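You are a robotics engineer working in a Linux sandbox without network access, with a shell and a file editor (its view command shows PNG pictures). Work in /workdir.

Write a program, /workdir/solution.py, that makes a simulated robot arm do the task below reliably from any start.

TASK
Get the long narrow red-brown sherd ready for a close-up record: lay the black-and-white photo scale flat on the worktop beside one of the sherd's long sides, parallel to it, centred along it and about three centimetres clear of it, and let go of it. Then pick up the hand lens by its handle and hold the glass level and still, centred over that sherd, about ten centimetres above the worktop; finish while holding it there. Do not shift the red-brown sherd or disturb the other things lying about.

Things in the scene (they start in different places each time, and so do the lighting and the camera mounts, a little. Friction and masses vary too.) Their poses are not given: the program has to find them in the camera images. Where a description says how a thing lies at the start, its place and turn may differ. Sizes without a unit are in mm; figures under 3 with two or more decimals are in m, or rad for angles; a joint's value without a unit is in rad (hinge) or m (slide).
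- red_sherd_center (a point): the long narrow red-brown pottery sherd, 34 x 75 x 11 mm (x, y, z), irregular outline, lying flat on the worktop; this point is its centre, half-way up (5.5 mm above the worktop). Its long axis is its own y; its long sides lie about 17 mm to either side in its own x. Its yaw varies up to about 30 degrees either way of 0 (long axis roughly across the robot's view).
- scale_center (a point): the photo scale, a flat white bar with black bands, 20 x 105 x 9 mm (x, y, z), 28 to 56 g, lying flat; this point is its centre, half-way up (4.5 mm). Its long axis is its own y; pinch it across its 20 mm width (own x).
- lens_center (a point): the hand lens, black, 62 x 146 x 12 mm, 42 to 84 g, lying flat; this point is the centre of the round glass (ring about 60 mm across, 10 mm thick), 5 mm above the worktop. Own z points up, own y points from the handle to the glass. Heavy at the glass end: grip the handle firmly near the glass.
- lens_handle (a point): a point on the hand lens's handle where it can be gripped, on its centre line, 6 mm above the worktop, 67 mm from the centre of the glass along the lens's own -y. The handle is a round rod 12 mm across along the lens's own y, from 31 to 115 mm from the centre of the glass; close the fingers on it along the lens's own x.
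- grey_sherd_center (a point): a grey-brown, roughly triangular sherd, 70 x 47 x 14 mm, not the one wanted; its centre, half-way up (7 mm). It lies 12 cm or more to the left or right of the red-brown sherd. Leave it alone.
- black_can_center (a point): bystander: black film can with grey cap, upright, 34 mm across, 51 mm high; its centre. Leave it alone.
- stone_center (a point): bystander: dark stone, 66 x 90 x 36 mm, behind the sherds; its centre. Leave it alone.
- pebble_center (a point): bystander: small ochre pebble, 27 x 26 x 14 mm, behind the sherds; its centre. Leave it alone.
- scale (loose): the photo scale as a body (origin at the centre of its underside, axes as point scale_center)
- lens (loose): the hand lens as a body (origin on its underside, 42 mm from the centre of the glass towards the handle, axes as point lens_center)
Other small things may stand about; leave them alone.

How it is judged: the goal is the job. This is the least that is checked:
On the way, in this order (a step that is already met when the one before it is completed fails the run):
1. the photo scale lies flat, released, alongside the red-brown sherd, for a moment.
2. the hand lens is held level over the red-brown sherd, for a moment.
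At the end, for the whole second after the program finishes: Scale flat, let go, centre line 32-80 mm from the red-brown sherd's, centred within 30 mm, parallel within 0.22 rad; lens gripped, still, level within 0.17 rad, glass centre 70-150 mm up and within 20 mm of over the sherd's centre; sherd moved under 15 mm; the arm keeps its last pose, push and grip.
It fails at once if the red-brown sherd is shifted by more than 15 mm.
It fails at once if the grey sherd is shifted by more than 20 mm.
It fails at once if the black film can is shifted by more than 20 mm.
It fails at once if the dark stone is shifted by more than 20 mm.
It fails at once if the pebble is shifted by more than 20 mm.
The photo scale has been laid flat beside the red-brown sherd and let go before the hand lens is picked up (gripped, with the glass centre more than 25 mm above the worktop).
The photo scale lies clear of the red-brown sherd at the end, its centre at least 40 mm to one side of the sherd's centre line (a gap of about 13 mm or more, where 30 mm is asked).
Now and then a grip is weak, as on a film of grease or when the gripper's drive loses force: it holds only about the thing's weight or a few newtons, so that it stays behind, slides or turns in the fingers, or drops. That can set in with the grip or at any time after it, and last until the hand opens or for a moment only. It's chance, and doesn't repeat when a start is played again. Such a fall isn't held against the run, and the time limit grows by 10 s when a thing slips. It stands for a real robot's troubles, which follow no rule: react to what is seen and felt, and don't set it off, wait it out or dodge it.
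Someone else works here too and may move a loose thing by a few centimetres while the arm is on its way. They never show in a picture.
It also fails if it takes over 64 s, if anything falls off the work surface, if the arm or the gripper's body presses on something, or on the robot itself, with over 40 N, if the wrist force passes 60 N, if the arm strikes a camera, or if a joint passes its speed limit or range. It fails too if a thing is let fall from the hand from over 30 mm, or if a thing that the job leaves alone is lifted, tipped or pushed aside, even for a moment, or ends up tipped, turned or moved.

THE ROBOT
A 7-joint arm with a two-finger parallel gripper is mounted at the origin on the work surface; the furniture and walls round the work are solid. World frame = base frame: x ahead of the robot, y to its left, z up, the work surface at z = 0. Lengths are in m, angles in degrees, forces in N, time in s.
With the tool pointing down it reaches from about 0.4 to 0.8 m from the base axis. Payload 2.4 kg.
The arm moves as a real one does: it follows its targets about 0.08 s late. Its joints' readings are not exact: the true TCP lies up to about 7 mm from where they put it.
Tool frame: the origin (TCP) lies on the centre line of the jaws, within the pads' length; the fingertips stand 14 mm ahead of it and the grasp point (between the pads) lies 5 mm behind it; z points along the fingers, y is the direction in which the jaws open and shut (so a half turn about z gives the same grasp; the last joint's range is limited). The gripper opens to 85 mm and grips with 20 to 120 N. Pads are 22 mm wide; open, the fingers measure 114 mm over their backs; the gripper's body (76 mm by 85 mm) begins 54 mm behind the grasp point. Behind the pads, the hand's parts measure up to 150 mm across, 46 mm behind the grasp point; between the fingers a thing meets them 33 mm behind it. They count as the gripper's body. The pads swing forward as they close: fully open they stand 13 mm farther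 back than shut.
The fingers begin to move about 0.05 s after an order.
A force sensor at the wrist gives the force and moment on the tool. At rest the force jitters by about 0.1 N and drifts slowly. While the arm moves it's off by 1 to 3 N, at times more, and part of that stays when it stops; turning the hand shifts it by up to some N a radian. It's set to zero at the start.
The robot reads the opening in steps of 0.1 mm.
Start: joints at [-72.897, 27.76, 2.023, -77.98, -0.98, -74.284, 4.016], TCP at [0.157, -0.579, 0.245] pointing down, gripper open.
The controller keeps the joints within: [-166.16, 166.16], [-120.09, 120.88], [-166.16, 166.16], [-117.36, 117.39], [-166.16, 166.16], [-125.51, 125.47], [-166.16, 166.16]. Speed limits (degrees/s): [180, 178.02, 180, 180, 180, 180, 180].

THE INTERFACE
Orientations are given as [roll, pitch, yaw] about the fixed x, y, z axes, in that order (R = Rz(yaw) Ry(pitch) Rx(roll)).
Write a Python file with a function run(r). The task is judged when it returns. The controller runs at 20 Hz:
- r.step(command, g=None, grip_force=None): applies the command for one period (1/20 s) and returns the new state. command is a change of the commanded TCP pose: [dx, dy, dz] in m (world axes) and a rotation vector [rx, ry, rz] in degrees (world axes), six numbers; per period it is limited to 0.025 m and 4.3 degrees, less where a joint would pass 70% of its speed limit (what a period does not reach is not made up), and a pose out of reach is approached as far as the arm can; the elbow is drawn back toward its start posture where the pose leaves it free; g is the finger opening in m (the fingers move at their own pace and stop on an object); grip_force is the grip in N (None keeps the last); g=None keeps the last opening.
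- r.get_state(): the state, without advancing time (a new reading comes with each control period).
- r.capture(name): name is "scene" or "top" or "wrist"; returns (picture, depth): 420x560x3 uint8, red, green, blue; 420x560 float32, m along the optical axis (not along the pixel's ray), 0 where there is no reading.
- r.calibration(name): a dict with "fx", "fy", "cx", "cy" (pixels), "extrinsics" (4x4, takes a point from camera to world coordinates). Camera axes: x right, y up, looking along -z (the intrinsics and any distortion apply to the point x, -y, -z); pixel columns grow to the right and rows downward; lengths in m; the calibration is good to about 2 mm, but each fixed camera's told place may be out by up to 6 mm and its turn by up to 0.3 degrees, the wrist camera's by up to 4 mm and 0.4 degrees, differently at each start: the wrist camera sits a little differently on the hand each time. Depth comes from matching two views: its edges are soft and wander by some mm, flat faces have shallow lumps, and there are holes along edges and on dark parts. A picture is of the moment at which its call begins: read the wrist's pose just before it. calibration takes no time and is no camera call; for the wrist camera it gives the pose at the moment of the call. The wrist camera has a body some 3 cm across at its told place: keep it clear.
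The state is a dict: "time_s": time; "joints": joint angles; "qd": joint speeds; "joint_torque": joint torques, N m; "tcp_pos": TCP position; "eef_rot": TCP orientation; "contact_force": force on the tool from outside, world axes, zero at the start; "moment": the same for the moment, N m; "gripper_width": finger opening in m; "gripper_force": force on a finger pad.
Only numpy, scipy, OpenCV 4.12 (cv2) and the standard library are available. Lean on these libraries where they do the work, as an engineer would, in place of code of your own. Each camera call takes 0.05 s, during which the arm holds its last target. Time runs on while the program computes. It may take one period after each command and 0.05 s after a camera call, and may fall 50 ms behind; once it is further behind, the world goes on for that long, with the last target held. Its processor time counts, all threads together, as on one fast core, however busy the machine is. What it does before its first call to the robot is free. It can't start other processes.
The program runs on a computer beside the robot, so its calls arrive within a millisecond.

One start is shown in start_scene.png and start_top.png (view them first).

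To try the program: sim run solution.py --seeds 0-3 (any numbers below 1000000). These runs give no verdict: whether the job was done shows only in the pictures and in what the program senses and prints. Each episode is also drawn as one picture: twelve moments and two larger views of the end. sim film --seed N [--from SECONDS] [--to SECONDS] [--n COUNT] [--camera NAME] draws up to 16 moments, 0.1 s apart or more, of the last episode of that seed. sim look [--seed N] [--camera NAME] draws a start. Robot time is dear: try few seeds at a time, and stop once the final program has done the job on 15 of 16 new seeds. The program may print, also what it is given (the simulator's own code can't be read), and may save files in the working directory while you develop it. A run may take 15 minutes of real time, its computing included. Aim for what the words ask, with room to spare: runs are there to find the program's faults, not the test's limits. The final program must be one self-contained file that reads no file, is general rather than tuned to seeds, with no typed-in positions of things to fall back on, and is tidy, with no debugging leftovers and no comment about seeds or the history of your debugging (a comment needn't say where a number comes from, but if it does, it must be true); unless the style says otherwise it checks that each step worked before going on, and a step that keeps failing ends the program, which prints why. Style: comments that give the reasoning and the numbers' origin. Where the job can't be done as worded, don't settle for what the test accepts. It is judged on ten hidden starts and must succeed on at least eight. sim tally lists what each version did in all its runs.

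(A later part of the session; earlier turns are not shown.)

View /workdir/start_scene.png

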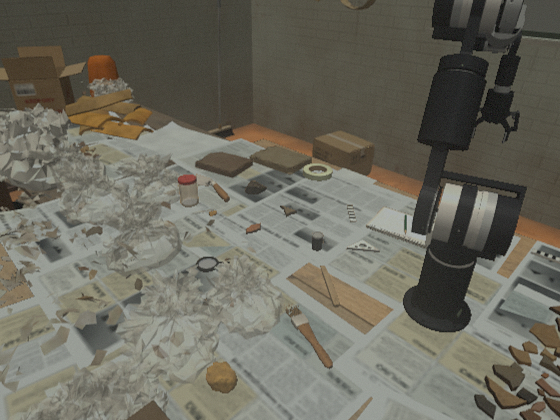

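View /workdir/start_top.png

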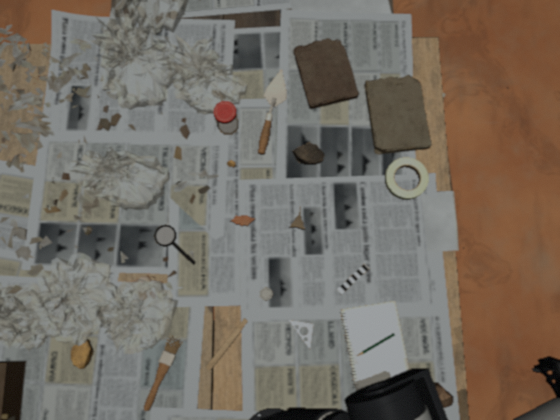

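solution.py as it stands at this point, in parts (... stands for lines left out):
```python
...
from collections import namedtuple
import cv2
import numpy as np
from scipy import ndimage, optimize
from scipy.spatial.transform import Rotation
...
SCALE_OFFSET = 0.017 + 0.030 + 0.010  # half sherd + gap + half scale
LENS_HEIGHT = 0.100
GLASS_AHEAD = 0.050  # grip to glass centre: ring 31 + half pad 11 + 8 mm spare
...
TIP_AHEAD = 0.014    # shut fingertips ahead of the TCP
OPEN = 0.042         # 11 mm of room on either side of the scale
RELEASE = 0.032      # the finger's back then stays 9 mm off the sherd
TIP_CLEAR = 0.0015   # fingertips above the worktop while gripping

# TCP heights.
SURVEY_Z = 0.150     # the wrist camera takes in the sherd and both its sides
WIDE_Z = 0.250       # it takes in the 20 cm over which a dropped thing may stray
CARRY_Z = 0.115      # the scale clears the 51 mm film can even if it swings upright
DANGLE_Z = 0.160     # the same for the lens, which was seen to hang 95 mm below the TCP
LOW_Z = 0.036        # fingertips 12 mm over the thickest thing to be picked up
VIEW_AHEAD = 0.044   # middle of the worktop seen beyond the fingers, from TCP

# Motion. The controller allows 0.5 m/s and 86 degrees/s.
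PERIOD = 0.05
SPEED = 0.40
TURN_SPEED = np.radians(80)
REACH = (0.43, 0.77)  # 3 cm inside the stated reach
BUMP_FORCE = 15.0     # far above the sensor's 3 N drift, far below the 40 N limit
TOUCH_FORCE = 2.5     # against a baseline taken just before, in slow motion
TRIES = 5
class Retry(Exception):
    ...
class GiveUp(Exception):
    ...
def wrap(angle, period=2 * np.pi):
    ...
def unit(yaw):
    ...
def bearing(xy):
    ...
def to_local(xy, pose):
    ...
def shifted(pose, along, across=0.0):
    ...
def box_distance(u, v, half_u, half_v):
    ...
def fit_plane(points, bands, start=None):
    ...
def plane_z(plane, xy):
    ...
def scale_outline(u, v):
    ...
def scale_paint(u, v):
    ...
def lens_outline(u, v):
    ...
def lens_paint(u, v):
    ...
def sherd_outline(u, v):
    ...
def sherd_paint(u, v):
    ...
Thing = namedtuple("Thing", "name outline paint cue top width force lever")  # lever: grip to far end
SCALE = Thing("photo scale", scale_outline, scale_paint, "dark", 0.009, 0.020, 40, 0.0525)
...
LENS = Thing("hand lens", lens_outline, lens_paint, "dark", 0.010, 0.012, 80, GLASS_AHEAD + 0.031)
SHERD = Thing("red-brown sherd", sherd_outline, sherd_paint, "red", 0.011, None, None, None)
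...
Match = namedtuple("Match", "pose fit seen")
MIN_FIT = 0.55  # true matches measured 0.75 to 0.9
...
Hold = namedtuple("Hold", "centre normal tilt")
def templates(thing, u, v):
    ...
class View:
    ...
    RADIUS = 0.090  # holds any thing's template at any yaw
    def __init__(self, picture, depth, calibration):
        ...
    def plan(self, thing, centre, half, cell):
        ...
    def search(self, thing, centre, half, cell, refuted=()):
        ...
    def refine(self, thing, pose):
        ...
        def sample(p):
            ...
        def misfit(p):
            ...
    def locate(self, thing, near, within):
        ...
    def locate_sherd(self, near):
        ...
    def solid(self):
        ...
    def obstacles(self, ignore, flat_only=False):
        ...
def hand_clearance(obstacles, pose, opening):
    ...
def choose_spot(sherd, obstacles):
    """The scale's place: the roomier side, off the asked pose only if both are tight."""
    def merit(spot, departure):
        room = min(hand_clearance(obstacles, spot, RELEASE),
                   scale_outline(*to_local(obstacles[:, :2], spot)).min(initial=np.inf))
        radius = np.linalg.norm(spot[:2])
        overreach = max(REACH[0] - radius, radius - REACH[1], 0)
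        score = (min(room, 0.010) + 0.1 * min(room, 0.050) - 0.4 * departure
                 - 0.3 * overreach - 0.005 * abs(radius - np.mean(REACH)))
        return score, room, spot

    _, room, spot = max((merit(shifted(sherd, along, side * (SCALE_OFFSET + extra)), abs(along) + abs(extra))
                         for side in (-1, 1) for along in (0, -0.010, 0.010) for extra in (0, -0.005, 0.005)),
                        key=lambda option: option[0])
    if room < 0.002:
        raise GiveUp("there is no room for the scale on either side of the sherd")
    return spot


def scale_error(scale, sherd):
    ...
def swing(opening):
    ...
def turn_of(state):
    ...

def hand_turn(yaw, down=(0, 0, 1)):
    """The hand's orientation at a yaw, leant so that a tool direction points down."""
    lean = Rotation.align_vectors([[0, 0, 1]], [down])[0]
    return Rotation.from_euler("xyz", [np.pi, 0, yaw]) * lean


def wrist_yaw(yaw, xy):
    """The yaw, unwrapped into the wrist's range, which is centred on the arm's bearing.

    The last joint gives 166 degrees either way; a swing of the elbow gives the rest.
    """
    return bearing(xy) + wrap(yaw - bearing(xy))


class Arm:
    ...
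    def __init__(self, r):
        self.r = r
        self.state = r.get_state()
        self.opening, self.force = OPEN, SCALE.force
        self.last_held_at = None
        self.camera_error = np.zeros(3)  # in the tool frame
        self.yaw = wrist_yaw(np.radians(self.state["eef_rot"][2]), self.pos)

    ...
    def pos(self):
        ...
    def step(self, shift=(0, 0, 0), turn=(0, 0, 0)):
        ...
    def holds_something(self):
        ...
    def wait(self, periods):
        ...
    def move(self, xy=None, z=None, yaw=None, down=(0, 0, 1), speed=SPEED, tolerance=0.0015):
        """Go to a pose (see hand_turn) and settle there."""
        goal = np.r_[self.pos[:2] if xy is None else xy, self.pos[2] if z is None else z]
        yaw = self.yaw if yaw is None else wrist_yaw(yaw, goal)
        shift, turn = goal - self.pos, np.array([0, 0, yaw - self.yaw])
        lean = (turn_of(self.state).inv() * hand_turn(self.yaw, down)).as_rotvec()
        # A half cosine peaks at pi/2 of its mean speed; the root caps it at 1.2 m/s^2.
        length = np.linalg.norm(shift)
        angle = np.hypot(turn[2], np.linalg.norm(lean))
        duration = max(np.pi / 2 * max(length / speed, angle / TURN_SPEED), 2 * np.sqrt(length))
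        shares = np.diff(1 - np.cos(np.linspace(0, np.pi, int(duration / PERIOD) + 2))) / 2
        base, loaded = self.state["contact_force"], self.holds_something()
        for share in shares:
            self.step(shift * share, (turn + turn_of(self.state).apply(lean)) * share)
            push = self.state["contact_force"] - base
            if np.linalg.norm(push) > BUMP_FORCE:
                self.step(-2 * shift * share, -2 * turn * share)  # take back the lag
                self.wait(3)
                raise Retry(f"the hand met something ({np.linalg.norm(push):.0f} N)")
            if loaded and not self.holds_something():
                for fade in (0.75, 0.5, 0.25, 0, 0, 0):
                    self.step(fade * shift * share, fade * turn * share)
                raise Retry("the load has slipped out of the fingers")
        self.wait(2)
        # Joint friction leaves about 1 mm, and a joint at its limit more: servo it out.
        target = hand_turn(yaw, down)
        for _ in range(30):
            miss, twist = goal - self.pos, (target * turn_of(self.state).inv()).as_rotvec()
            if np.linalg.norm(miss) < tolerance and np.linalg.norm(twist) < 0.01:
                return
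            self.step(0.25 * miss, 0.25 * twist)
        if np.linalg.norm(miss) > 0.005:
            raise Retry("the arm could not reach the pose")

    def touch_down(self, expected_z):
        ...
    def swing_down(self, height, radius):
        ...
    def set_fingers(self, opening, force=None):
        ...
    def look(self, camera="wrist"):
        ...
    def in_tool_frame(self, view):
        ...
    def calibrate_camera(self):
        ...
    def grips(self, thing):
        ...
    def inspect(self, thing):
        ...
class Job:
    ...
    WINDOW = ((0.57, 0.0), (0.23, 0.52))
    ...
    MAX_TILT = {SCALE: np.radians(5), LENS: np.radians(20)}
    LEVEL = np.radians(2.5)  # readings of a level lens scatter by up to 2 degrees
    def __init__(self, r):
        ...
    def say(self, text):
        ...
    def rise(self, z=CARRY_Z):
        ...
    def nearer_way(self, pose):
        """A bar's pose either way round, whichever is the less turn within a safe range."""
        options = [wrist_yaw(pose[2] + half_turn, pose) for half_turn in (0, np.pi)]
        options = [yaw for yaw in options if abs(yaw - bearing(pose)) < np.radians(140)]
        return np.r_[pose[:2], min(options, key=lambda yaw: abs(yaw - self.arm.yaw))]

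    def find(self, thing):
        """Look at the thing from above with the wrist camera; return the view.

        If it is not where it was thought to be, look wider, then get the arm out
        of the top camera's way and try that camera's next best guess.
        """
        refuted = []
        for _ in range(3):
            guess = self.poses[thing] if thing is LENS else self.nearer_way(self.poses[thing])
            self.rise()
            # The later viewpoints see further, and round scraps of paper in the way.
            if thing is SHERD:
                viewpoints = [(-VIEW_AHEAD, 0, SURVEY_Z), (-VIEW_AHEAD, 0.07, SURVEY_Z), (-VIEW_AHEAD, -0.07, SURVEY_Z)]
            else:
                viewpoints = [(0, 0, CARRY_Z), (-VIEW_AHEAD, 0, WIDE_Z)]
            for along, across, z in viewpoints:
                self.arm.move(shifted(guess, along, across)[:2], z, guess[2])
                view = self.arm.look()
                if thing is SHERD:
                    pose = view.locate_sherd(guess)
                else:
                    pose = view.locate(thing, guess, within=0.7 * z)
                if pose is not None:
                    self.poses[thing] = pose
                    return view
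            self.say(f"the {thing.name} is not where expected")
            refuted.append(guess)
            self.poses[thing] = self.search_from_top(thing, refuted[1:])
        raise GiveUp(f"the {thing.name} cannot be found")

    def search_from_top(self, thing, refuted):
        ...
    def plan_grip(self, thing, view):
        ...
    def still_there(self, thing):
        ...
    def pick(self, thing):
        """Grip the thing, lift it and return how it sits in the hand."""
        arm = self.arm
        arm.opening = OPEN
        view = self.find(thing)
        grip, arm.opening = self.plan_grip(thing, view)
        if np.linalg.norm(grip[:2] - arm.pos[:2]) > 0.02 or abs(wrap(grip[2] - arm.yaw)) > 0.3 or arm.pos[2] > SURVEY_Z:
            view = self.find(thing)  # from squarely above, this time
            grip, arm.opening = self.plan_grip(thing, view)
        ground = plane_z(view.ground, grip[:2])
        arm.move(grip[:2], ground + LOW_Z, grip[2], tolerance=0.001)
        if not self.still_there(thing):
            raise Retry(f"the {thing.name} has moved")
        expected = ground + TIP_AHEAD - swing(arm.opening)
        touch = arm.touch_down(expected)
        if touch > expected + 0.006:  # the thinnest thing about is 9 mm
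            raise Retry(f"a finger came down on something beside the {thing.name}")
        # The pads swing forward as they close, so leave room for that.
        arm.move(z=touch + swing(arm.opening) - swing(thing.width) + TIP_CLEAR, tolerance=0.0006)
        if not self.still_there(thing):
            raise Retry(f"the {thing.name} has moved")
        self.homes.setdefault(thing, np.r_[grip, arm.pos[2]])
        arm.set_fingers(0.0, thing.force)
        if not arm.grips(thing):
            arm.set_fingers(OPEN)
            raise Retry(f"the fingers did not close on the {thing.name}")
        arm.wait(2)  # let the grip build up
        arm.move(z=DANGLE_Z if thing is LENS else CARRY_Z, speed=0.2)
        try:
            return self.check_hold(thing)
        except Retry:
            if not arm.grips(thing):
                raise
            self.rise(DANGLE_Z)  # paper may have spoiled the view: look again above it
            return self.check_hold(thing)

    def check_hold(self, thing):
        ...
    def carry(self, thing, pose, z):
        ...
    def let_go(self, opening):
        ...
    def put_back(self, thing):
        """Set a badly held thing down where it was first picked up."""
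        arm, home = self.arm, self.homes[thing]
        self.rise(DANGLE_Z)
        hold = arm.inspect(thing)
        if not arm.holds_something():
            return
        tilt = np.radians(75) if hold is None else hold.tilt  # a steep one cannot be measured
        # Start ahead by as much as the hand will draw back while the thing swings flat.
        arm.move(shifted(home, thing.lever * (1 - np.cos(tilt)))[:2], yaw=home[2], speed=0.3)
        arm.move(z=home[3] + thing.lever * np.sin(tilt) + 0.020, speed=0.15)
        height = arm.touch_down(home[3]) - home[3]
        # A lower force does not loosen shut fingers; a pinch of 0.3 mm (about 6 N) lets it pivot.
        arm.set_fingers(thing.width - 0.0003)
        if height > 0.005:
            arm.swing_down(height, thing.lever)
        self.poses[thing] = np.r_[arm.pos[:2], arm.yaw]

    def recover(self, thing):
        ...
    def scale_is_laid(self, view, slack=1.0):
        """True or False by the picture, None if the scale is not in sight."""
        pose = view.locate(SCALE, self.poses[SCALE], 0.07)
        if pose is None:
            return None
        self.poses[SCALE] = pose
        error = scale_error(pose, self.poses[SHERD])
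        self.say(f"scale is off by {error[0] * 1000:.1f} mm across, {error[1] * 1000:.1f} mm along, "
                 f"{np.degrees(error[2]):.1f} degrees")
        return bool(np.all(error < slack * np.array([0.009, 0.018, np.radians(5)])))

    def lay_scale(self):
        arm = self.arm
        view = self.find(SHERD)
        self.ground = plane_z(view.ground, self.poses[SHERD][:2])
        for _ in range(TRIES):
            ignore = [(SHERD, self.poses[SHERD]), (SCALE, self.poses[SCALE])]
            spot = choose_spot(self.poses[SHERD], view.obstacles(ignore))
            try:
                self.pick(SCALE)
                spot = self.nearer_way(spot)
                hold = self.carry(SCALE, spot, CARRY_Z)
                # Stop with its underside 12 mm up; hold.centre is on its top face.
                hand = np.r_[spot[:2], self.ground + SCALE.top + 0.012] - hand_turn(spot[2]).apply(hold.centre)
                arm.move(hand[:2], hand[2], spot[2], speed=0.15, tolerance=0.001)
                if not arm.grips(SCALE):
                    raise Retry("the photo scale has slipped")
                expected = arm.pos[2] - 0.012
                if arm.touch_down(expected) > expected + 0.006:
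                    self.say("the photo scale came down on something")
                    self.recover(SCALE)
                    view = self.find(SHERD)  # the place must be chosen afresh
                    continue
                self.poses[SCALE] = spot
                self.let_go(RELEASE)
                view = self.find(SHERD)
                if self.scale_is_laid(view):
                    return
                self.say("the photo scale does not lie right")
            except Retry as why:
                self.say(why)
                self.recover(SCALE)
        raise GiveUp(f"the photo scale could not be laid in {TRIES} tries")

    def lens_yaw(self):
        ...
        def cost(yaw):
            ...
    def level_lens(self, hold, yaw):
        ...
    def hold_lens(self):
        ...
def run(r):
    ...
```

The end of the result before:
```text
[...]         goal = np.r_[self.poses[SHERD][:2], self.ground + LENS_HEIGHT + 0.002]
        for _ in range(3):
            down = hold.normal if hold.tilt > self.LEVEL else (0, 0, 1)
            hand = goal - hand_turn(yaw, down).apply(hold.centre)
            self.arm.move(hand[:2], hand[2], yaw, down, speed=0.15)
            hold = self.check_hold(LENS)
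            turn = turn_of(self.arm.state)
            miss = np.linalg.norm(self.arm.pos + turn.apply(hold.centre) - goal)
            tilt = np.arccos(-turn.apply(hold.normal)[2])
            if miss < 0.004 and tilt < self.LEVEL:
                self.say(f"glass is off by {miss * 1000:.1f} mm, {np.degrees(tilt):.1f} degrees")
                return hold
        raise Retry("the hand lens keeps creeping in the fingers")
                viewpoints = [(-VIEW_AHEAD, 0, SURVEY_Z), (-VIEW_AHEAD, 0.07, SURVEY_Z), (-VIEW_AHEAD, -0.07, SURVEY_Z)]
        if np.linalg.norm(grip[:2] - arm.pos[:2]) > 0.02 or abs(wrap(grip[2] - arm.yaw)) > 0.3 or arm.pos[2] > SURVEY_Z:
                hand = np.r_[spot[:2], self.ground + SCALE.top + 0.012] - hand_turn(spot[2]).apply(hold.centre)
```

```bash
cd /workdir; cat > e9.py <<'E'
exec(open('ed.py').read())
between("def wrist_yaw(","class Arm",'''def wrist_yaw(yaw, xy, present):
    """The yaw, unwrapped into the wrist's range, which is centred on the arm's bearing.

    The last joint gives 166 degrees either way, and a swing of the elbow was seen to
    stretch that to 198. Allowing 190 on the present side keeps a small correction at
    the end of the range from turning into a whole revolution.
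    """
    nearest = present + wrap(yaw - present)
    if abs(nearest - present) < np.radians(30) and abs(nearest - bearing(xy)) < np.radians(190):
        return nearest
    return bearing(xy) + wrap(yaw - bearing(xy))


''')
rep('''wrist_yaw(np.radians(self.state["eef_rot"][2]), self.pos)''','''wrist_yaw(np.radians(self.state["eef_rot"][2]), self.pos, bearing(self.pos))''')
rep("wrist_yaw(yaw, goal)","wrist_yaw(yaw, goal, self.yaw)")
rep("wrist_yaw(pose[2] + half_turn, pose)","wrist_yaw(pose[2] + half_turn, pose, bearing(pose))")
rep("DANGLE_Z = 0.160     # the same for the lens, which was seen to hang 95 mm below the TCP","DANGLE_Z = 0.170     # the same for the lens, which was seen to hang 105 mm below the TCP")
rep("np.sin(tilt) + 0.020","np.sin(tilt) + 0.028")
rep("[(-VIEW_AHEAD, 0, SURVEY_Z), (-VIEW_AHEAD, 0.07, SURVEY_Z), (-VIEW_AHEAD, -0.07, SURVEY_Z)]","[(-VIEW_AHEAD, across, SURVEY_Z) for across in (0, 0.07, -0.07)]")
rep('''        if np.linalg.norm(grip[:2] - arm.pos[:2]) > 0.02 or abs(wrap(grip[2] - arm.yaw)) > 0.3 or arm.pos[2] > SURVEY_Z:''','''        if (np.linalg.norm(grip[:2] - arm.pos[:2]) > 0.02 or abs(wrap(grip[2] - arm.yaw)) > 0.3
                or arm.pos[2] > SURVEY_Z):''')
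rep('''                hand = np.r_[spot[:2], self.ground + SCALE.top + 0.012] - hand_turn(spot[2]).apply(hold.centre)
''','''                above = np.r_[spot[:2], self.ground + SCALE.top + 0.012]
                hand = above - hand_turn(spot[2]).apply(hold.centre)
''')
rep('''    """The scale's place: the roomier side, off the asked pose only if both are tight."""
''','''    """The scale's place: the roomier side, off the asked pose only if both are tight.

    The first 10 mm of room outweighs a departure from the asked pose; room beyond
    that, and then an easy reach, only decide between the two sides.
    """
''')
rep('''        return bool(np.all(error''','''        # These admit choose_spot's departures, and even with slack stay well inside what
        # the task tolerates: 17 mm across, 30 mm along, 12.6 degrees.
        return bool(np.all(error''')
rep("# it takes in the 20 cm over which a dropped thing may stray","# from here it sees some 20 cm around, to find a dropped thing")
open('solution.py','w').write(s)
E
python3 e9.py; tail -32 solution.py; python3 - <<'E'
import pickle,glob,numpy as np,solution as S
from scipy import ndimage
for f in glob.glob('d/run_*'):
    try: caps,log=pickle.load(open(f,'rb'))
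    except Exception: continue
    g=S.View(*caps[1][1:4]).search(S.SHERD,*S.Job.WINDOW,.003)
    for n,im,d,c,st in caps[2:]:
        if n=='wrist' and .148<st['tcp_pos'][2]<.153:
            _,ra,red=S.View(im,d,c).plan(S.SHERD,g[:2],.08,.0005); l,_=ndimage.label(ndimage.binary_closing((red>0)&(ra>=0),iterations=2)); print(np.bincount(l.ravel())[1:].max(initial=0)/4,end=' ');break
E
sim run solution.py --seeds 100-107
```

```text
                return hold
        raise Retry("the hand lens keeps creeping in the fingers")

    def hold_lens(self):
        arm = self.arm
        for _ in range(TRIES):
            try:
                hold = self.pick(LENS)
                goal = np.r_[self.poses[SHERD][:2], self.lens_yaw()]
                hold = self.carry(LENS, shifted(goal, -hold.centre[0]), DANGLE_Z)
                hold = self.level_lens(hold, goal[2])
                # Someone, or a dropped lens, may have moved the scale since it was laid.
                if self.scale_is_laid(arm.look(), slack=1.4) is False:
                    self.recover(LENS)
                    self.lay_scale()
                    continue
                self.level_lens(hold, goal[2])  # a second reading shows that it is still
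                return
            except Retry as why:
                self.say(why)
                self.recover(LENS)
        raise GiveUp(f"the hand lens could not be held in {TRIES} tries")


def run(r):
    job = Job(r)
    try:
        job.lay_scale()
        job.hold_lens()
        job.say("done")
    except (GiveUp, Retry) as why:
        job.say(f"stopped: {why}")
1367.25 1350.0 1314.25 1351.5 1302.5 1354.0 1378.75 1336.25 1357.5 seed 100: ran (31.74 s, 0.54 s of it while the program computed)
  peaks (forces smoothed over 0.04 s; joint_speed as a share of its limit): {'wrist_N': 8.04, 'joint_speed': 0.74}
  printed:
      7.8 s  the photo scale is not where expected
     18.4 s  the arm could not reach the pose
     21.3 s  the arm could not reach the pose
     24.2 s  the arm could not reach the pose
     27.1 s  the arm could not reach the pose
     30.0 s  the arm could not reach the pose
     30.4 s  stopped: the photo scale could not be laid in 5 tries
seed 101: ran (26.54 s, 0.84 s of it while the program computed)
  peaks (forces smoothed over 0.04 s; joint_speed as a share of its limit): {'wrist_N': 16.75, 'joint_speed': 0.37}
  printed:
     15.8 s  scale is off by 5.1 mm across, 0.1 mm along, 0.5 degrees
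     24.8 s  glass is off by 1.3 mm, 0.2 degrees
     24.8 s  scale is off by 5.1 mm across, 0.4 mm along, 0.7 degrees
     25.2 s  glass is off by 0.4 mm, 0.2 degrees
     25.2 s  done
seed 102: ran (5.43 s, 0.28 s of it while the program computed)
  peaks (forces smoothed over 0.04 s; joint_speed as a share of its limit): {'wrist_N': 0.43, 'joint_speed': 0.41}
  printed:
      4.0 s  stopped: there is no room for the scale on either side of the sherd
seed 103: ran (29.33 s, 0.98 s of it while the program computed)
  peaks (forces smoothed over 0.04 s; joint_speed as a share of its limit): {'wrist_N': 9.77, 'joint_speed': 0.26}; upsets: ['scale was moved 18 mm at 4.4 s']
  printed:
     17.7 s  scale is off by 0.7 mm across, 0.3 mm along, 0.3 degrees
     27.6 s  glass is off by 1.7 mm, 0.6 degrees
     27.6 s  scale is off by 0.8 mm across, 0.2 mm along, 0.1 degrees
     28.0 s  glass is off by 1.1 mm, 0.4 degrees
     28.0 s  done
seed 104: ran (27.54 s, 0.79 s of it while the program computed)
  peaks (forces smoothed over 0.04 s; joint_speed as a share of its limit): {'wrist_N': 15.05, 'joint_speed': 0.5}
  printed:
     14.4 s  scale is off by 1.0 mm across, 0.3 mm along, 0.2 degrees
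     25.8 s  glass is off by 1.1 mm, 0.7 degrees
     25.9 s  scale is off by 0.1 mm across, 1.1 mm along, 0.0 degrees
     26.2 s  glass is off by 1.3 mm, 0.4 degrees
     26.2 s  done
seed 105: stopped at 64.00 s: out of time (64.0 s, 1.78 s of it while the program computed)
  peaks (forces smoothed over 0.04 s; joint_speed as a share of its limit): {'wrist_N': 13.03, 'joint_speed': 0.71}; upsets: ['scale was moved 29 mm at 5.5 s']
  printed:
     18.8 s  scale is off by 0.6 mm across, 11.1 mm along, 0.4 degrees
     28.8 s  the hand lens has slipped
     39.2 s  the hand lens is not where expected
     49.1 s  the hand lens is not where expected
     59.5 s  the hand lens is not where expected
seed 106: ran (31.37 s, 0.97 s of it while the program computed)
  peaks (forces smoothed over 0.04 s; joint_speed as a share of its limit): {'wrist_N': 9.66, 'joint_speed': 0.59}
  printed:
     18.7 s  scale is off by 1.1 mm across, 0.3 mm along, 0.1 degrees
     29.6 s  glass is off by 1.6 mm, 0.5 degrees
     29.6 s  scale is off by 0.8 mm across, 0.8 mm along, 0.7 degrees
     30.0 s  glass is off by 1.5 mm, 0.7 degrees
     30.0 s  done
seed 107: ran (27.88 s, 0.78 s of it while the program computed)
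  peaks (forces smoothed over 0.04 s; joint_speed as a share of its limit): {'wrist_N': 14.5, 'joint_speed': 0.42}
  printed:
     16.0 s  scale is off by 1.3 mm across, 0.3 mm along, 0.1 degrees
     26.1 s  glass is off by 1.2 mm, 0.7 degrees
     26.2 s  scale is off by 2.8 mm across, 1.4 mm along, 0.0 degrees
     26.5 s  glass is off by 1.5 mm, 0.9 degrees
     26.5 s  done
seed 100 drawn, picture: /workdir/pics/film_56_100.png
seed 101 drawn, picture: /workdir/pics/film_56_101.png
seed 102 drawn, picture: /workdir/pics/film_56_102.png
seed 103 drawn, picture: /workdir/pics/film_56_103.png
seed 104 drawn, picture: /workdir/pics/film_56_104.png
seed 105 drawn, picture: /workdir/pics/film_56_105.png
seed 106 drawn, picture: /workdir/pics/film_56_106.png
seed 107 drawn, picture: /workdir/pics/film_56_107.png
8 run
```

View /workdir/pics/film_56_100.png

View /workdir/pics/film_56_102.png

View /workdir/pics/film_56_105.png

```bash
cd /workdir; sim film --seed 105 --from 26 --to 39 --n 16 --camera wrist; sim look --seed 100 --camera top
```

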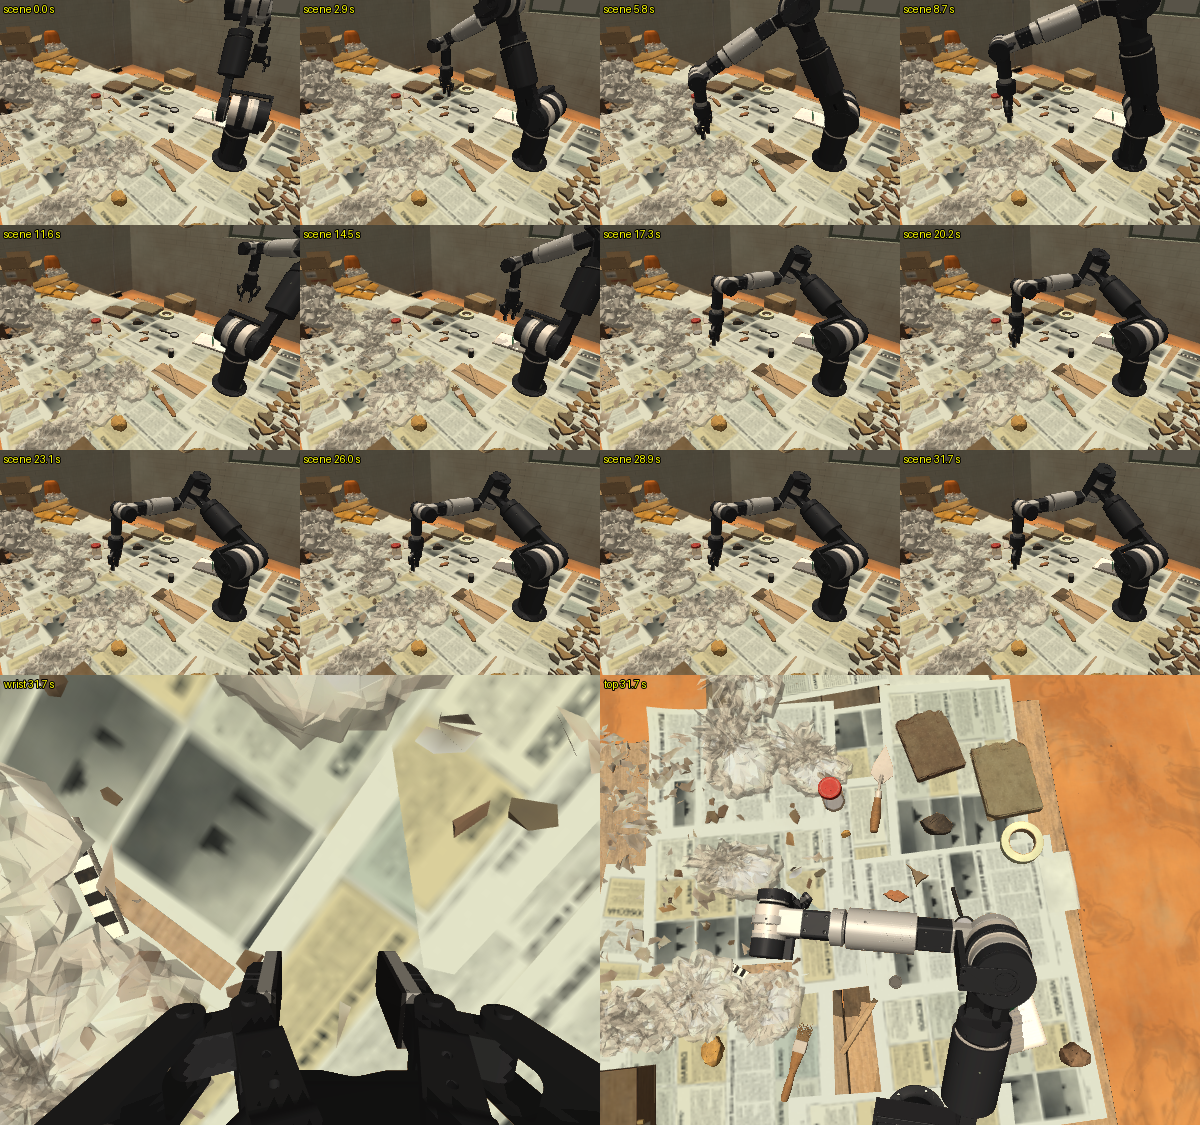

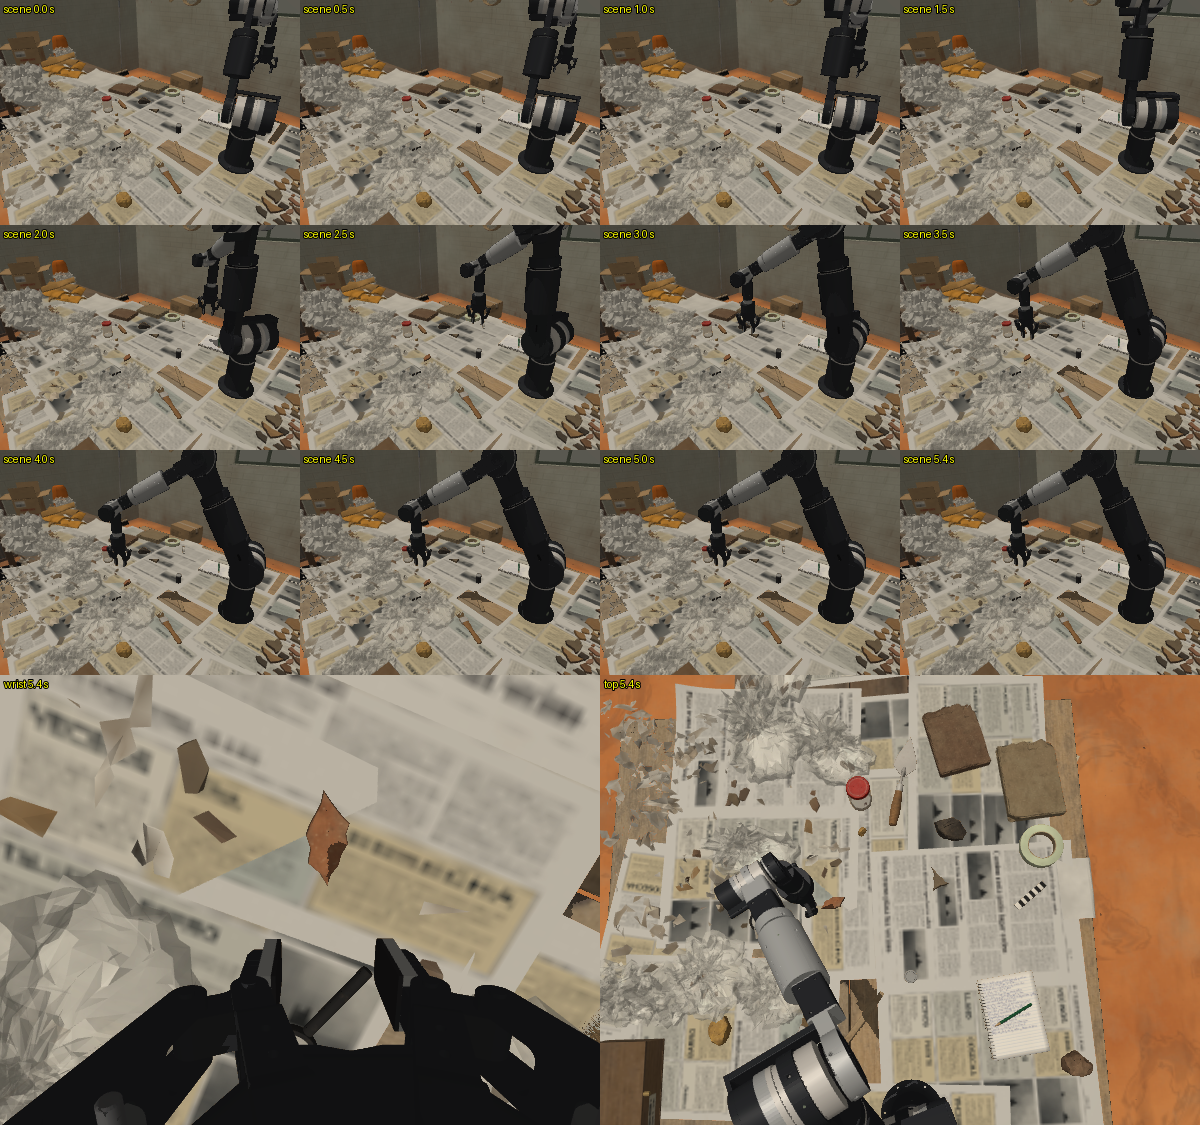

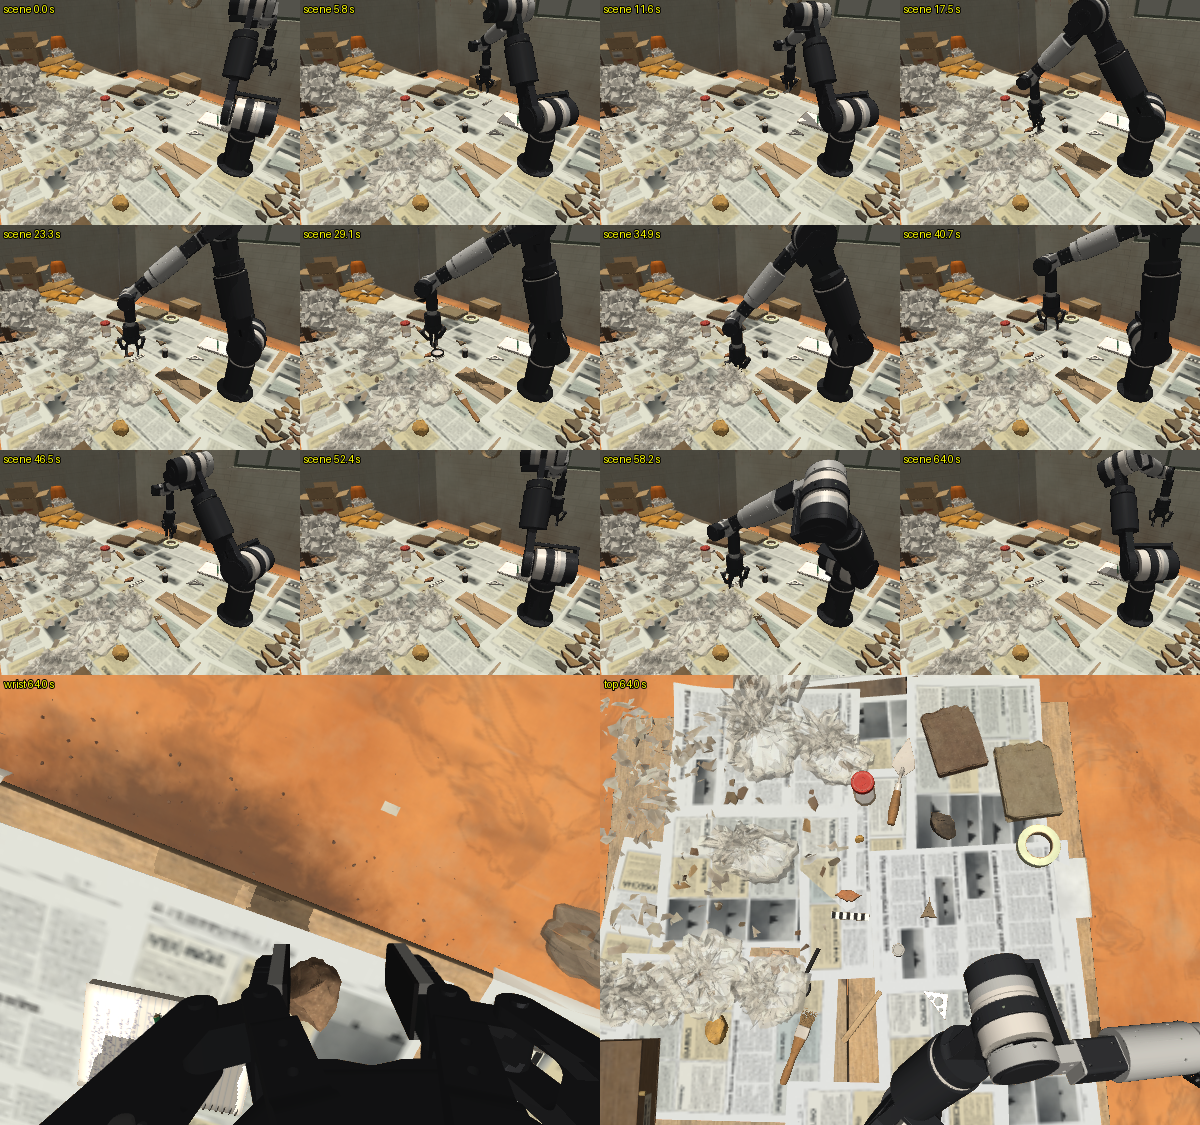

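```text
picture: /workdir/pics/part_2_105.png
picture: /workdir/pics/look_5.png
```

View /workdir/pics/part_2_105.png

```bash
cd /workdir; rm d/run_47188.pkl d/tilt*; (cat solution.py devtail.py; cat <<'E'
def _stop(self,*a): raise GiveUp('probe')
Job.search_from_top=_stop; Job.put_back=_stop
E
) > dev.py; sim run dev.py --seeds 100,102,105 | grep -v touch_d
```

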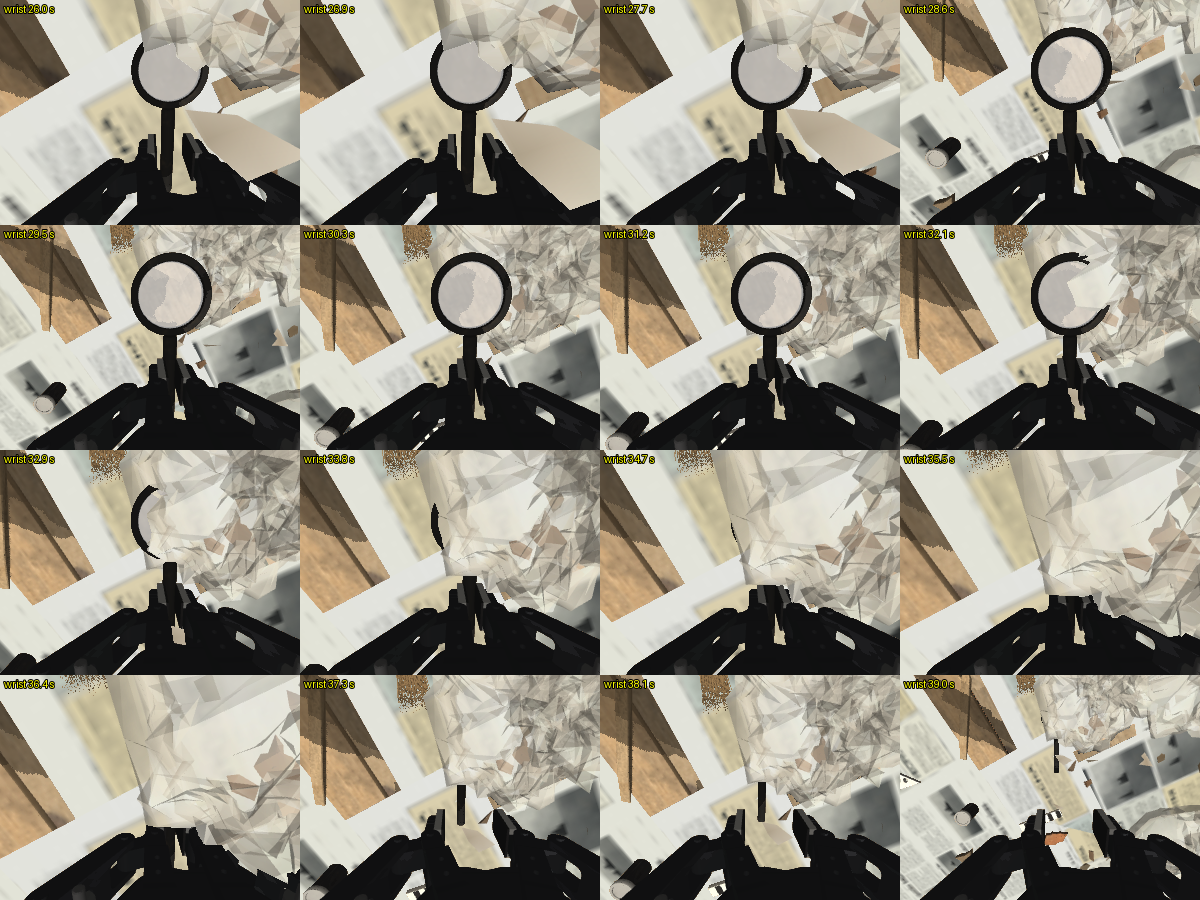

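```text
seed 100: ran (9.36 s, 0.51 s of it while the program computed)
  peaks (forces smoothed over 0.04 s; joint_speed as a share of its limit): {'wrist_N': 1.19, 'joint_speed': 0.36}
  printed:
           calibrate_camera [-2.6 -0.4  0.5]
           locate_sherd [ 0.57511631 -0.00708324  1.31543972]
           refine ('photo scale', [0.3957, 0.4058, 4.0999], 0.79, 0.49)
           refine ('photo scale', [0.3943, 0.4056, 4.0878], 0.77, 0.48)
      7.8 s  the photo scale is not where expected
      7.8 s  stopped: probe
    log 10990
seed 102: ran (5.52 s, 0.27 s of it while the program computed)
  peaks (forces smoothed over 0.04 s; joint_speed as a share of its limit): {'wrist_N': 0.43, 'joint_speed': 0.41}
  printed:
           calibrate_camera [ 1.1 -0.8  4.2]
           locate_sherd [0.54627836 0.20398386 1.96440097]
      4.0 s  stopped: there is no room for the scale on either side of the sherd
    log 42029
seed 105: ran (31.82 s, 0.82 s of it while the program computed)
  peaks (forces smoothed over 0.04 s; joint_speed as a share of its limit): {'wrist_N': 13.01, 'joint_speed': 0.39}; upsets: ['scale was moved 29 mm at 5.5 s']
  printed:
           calibrate_camera [0.5 3.1 0.8]
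           locate_sherd [0.56396296 0.1585289  1.48493995]
           refine ('photo scale', [0.5268, -0.3559, 1.6624], 0.85, 0.84)
           refine ('photo scale', [0.5271, -0.3561, 1.6534], 0.86, 0.99)
           refine ('photo scale', [0.5269, -0.3564, 1.6544], 0.87, 0.99)
           refine ('photo scale', [0.5271, -0.357, 1.6517], 0.88, 0.94)
           inspect (11.8, 0.018407999999999997, 41, ([-0.4, 0.2, 8.3], 0.5))
           inspect (14.7, 0.018407999999999997, 41, ([-0.5, 0.2, 8.2], 0.5))
           locate_sherd [0.56392618 0.15871858 1.48408434]
           refine ('photo scale', [0.506, 0.1531, 1.4921], 0.9, 1.0)
     18.8 s  scale is off by 0.2 mm across, 10.6 mm along, 0.5 degrees
           refine ('hand lens', [0.4152, 0.2388, 2.6751], 0.8, 0.78)
           refine ('hand lens', [0.4164, 0.2381, 2.6708], 0.8, 0.89)
           refine ('hand lens', [0.4163, 0.2385, 2.6672], 0.8, 0.87)
           inspect (28.8, 0.008112, 78, ([54.5, 0.6, 20.5], 7.5))
           inspect (30.2, 0.008112, 78, None)
     30.2 s  the hand lens has slipped
     30.4 s  stopped: probe
    log 20117
seed 100 drawn, picture: /workdir/pics/film_59_100.png
seed 102 drawn, picture: /workdir/pics/film_59_102.png
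seed 105 drawn, picture: /workdir/pics/film_59_105.png
3 run
```

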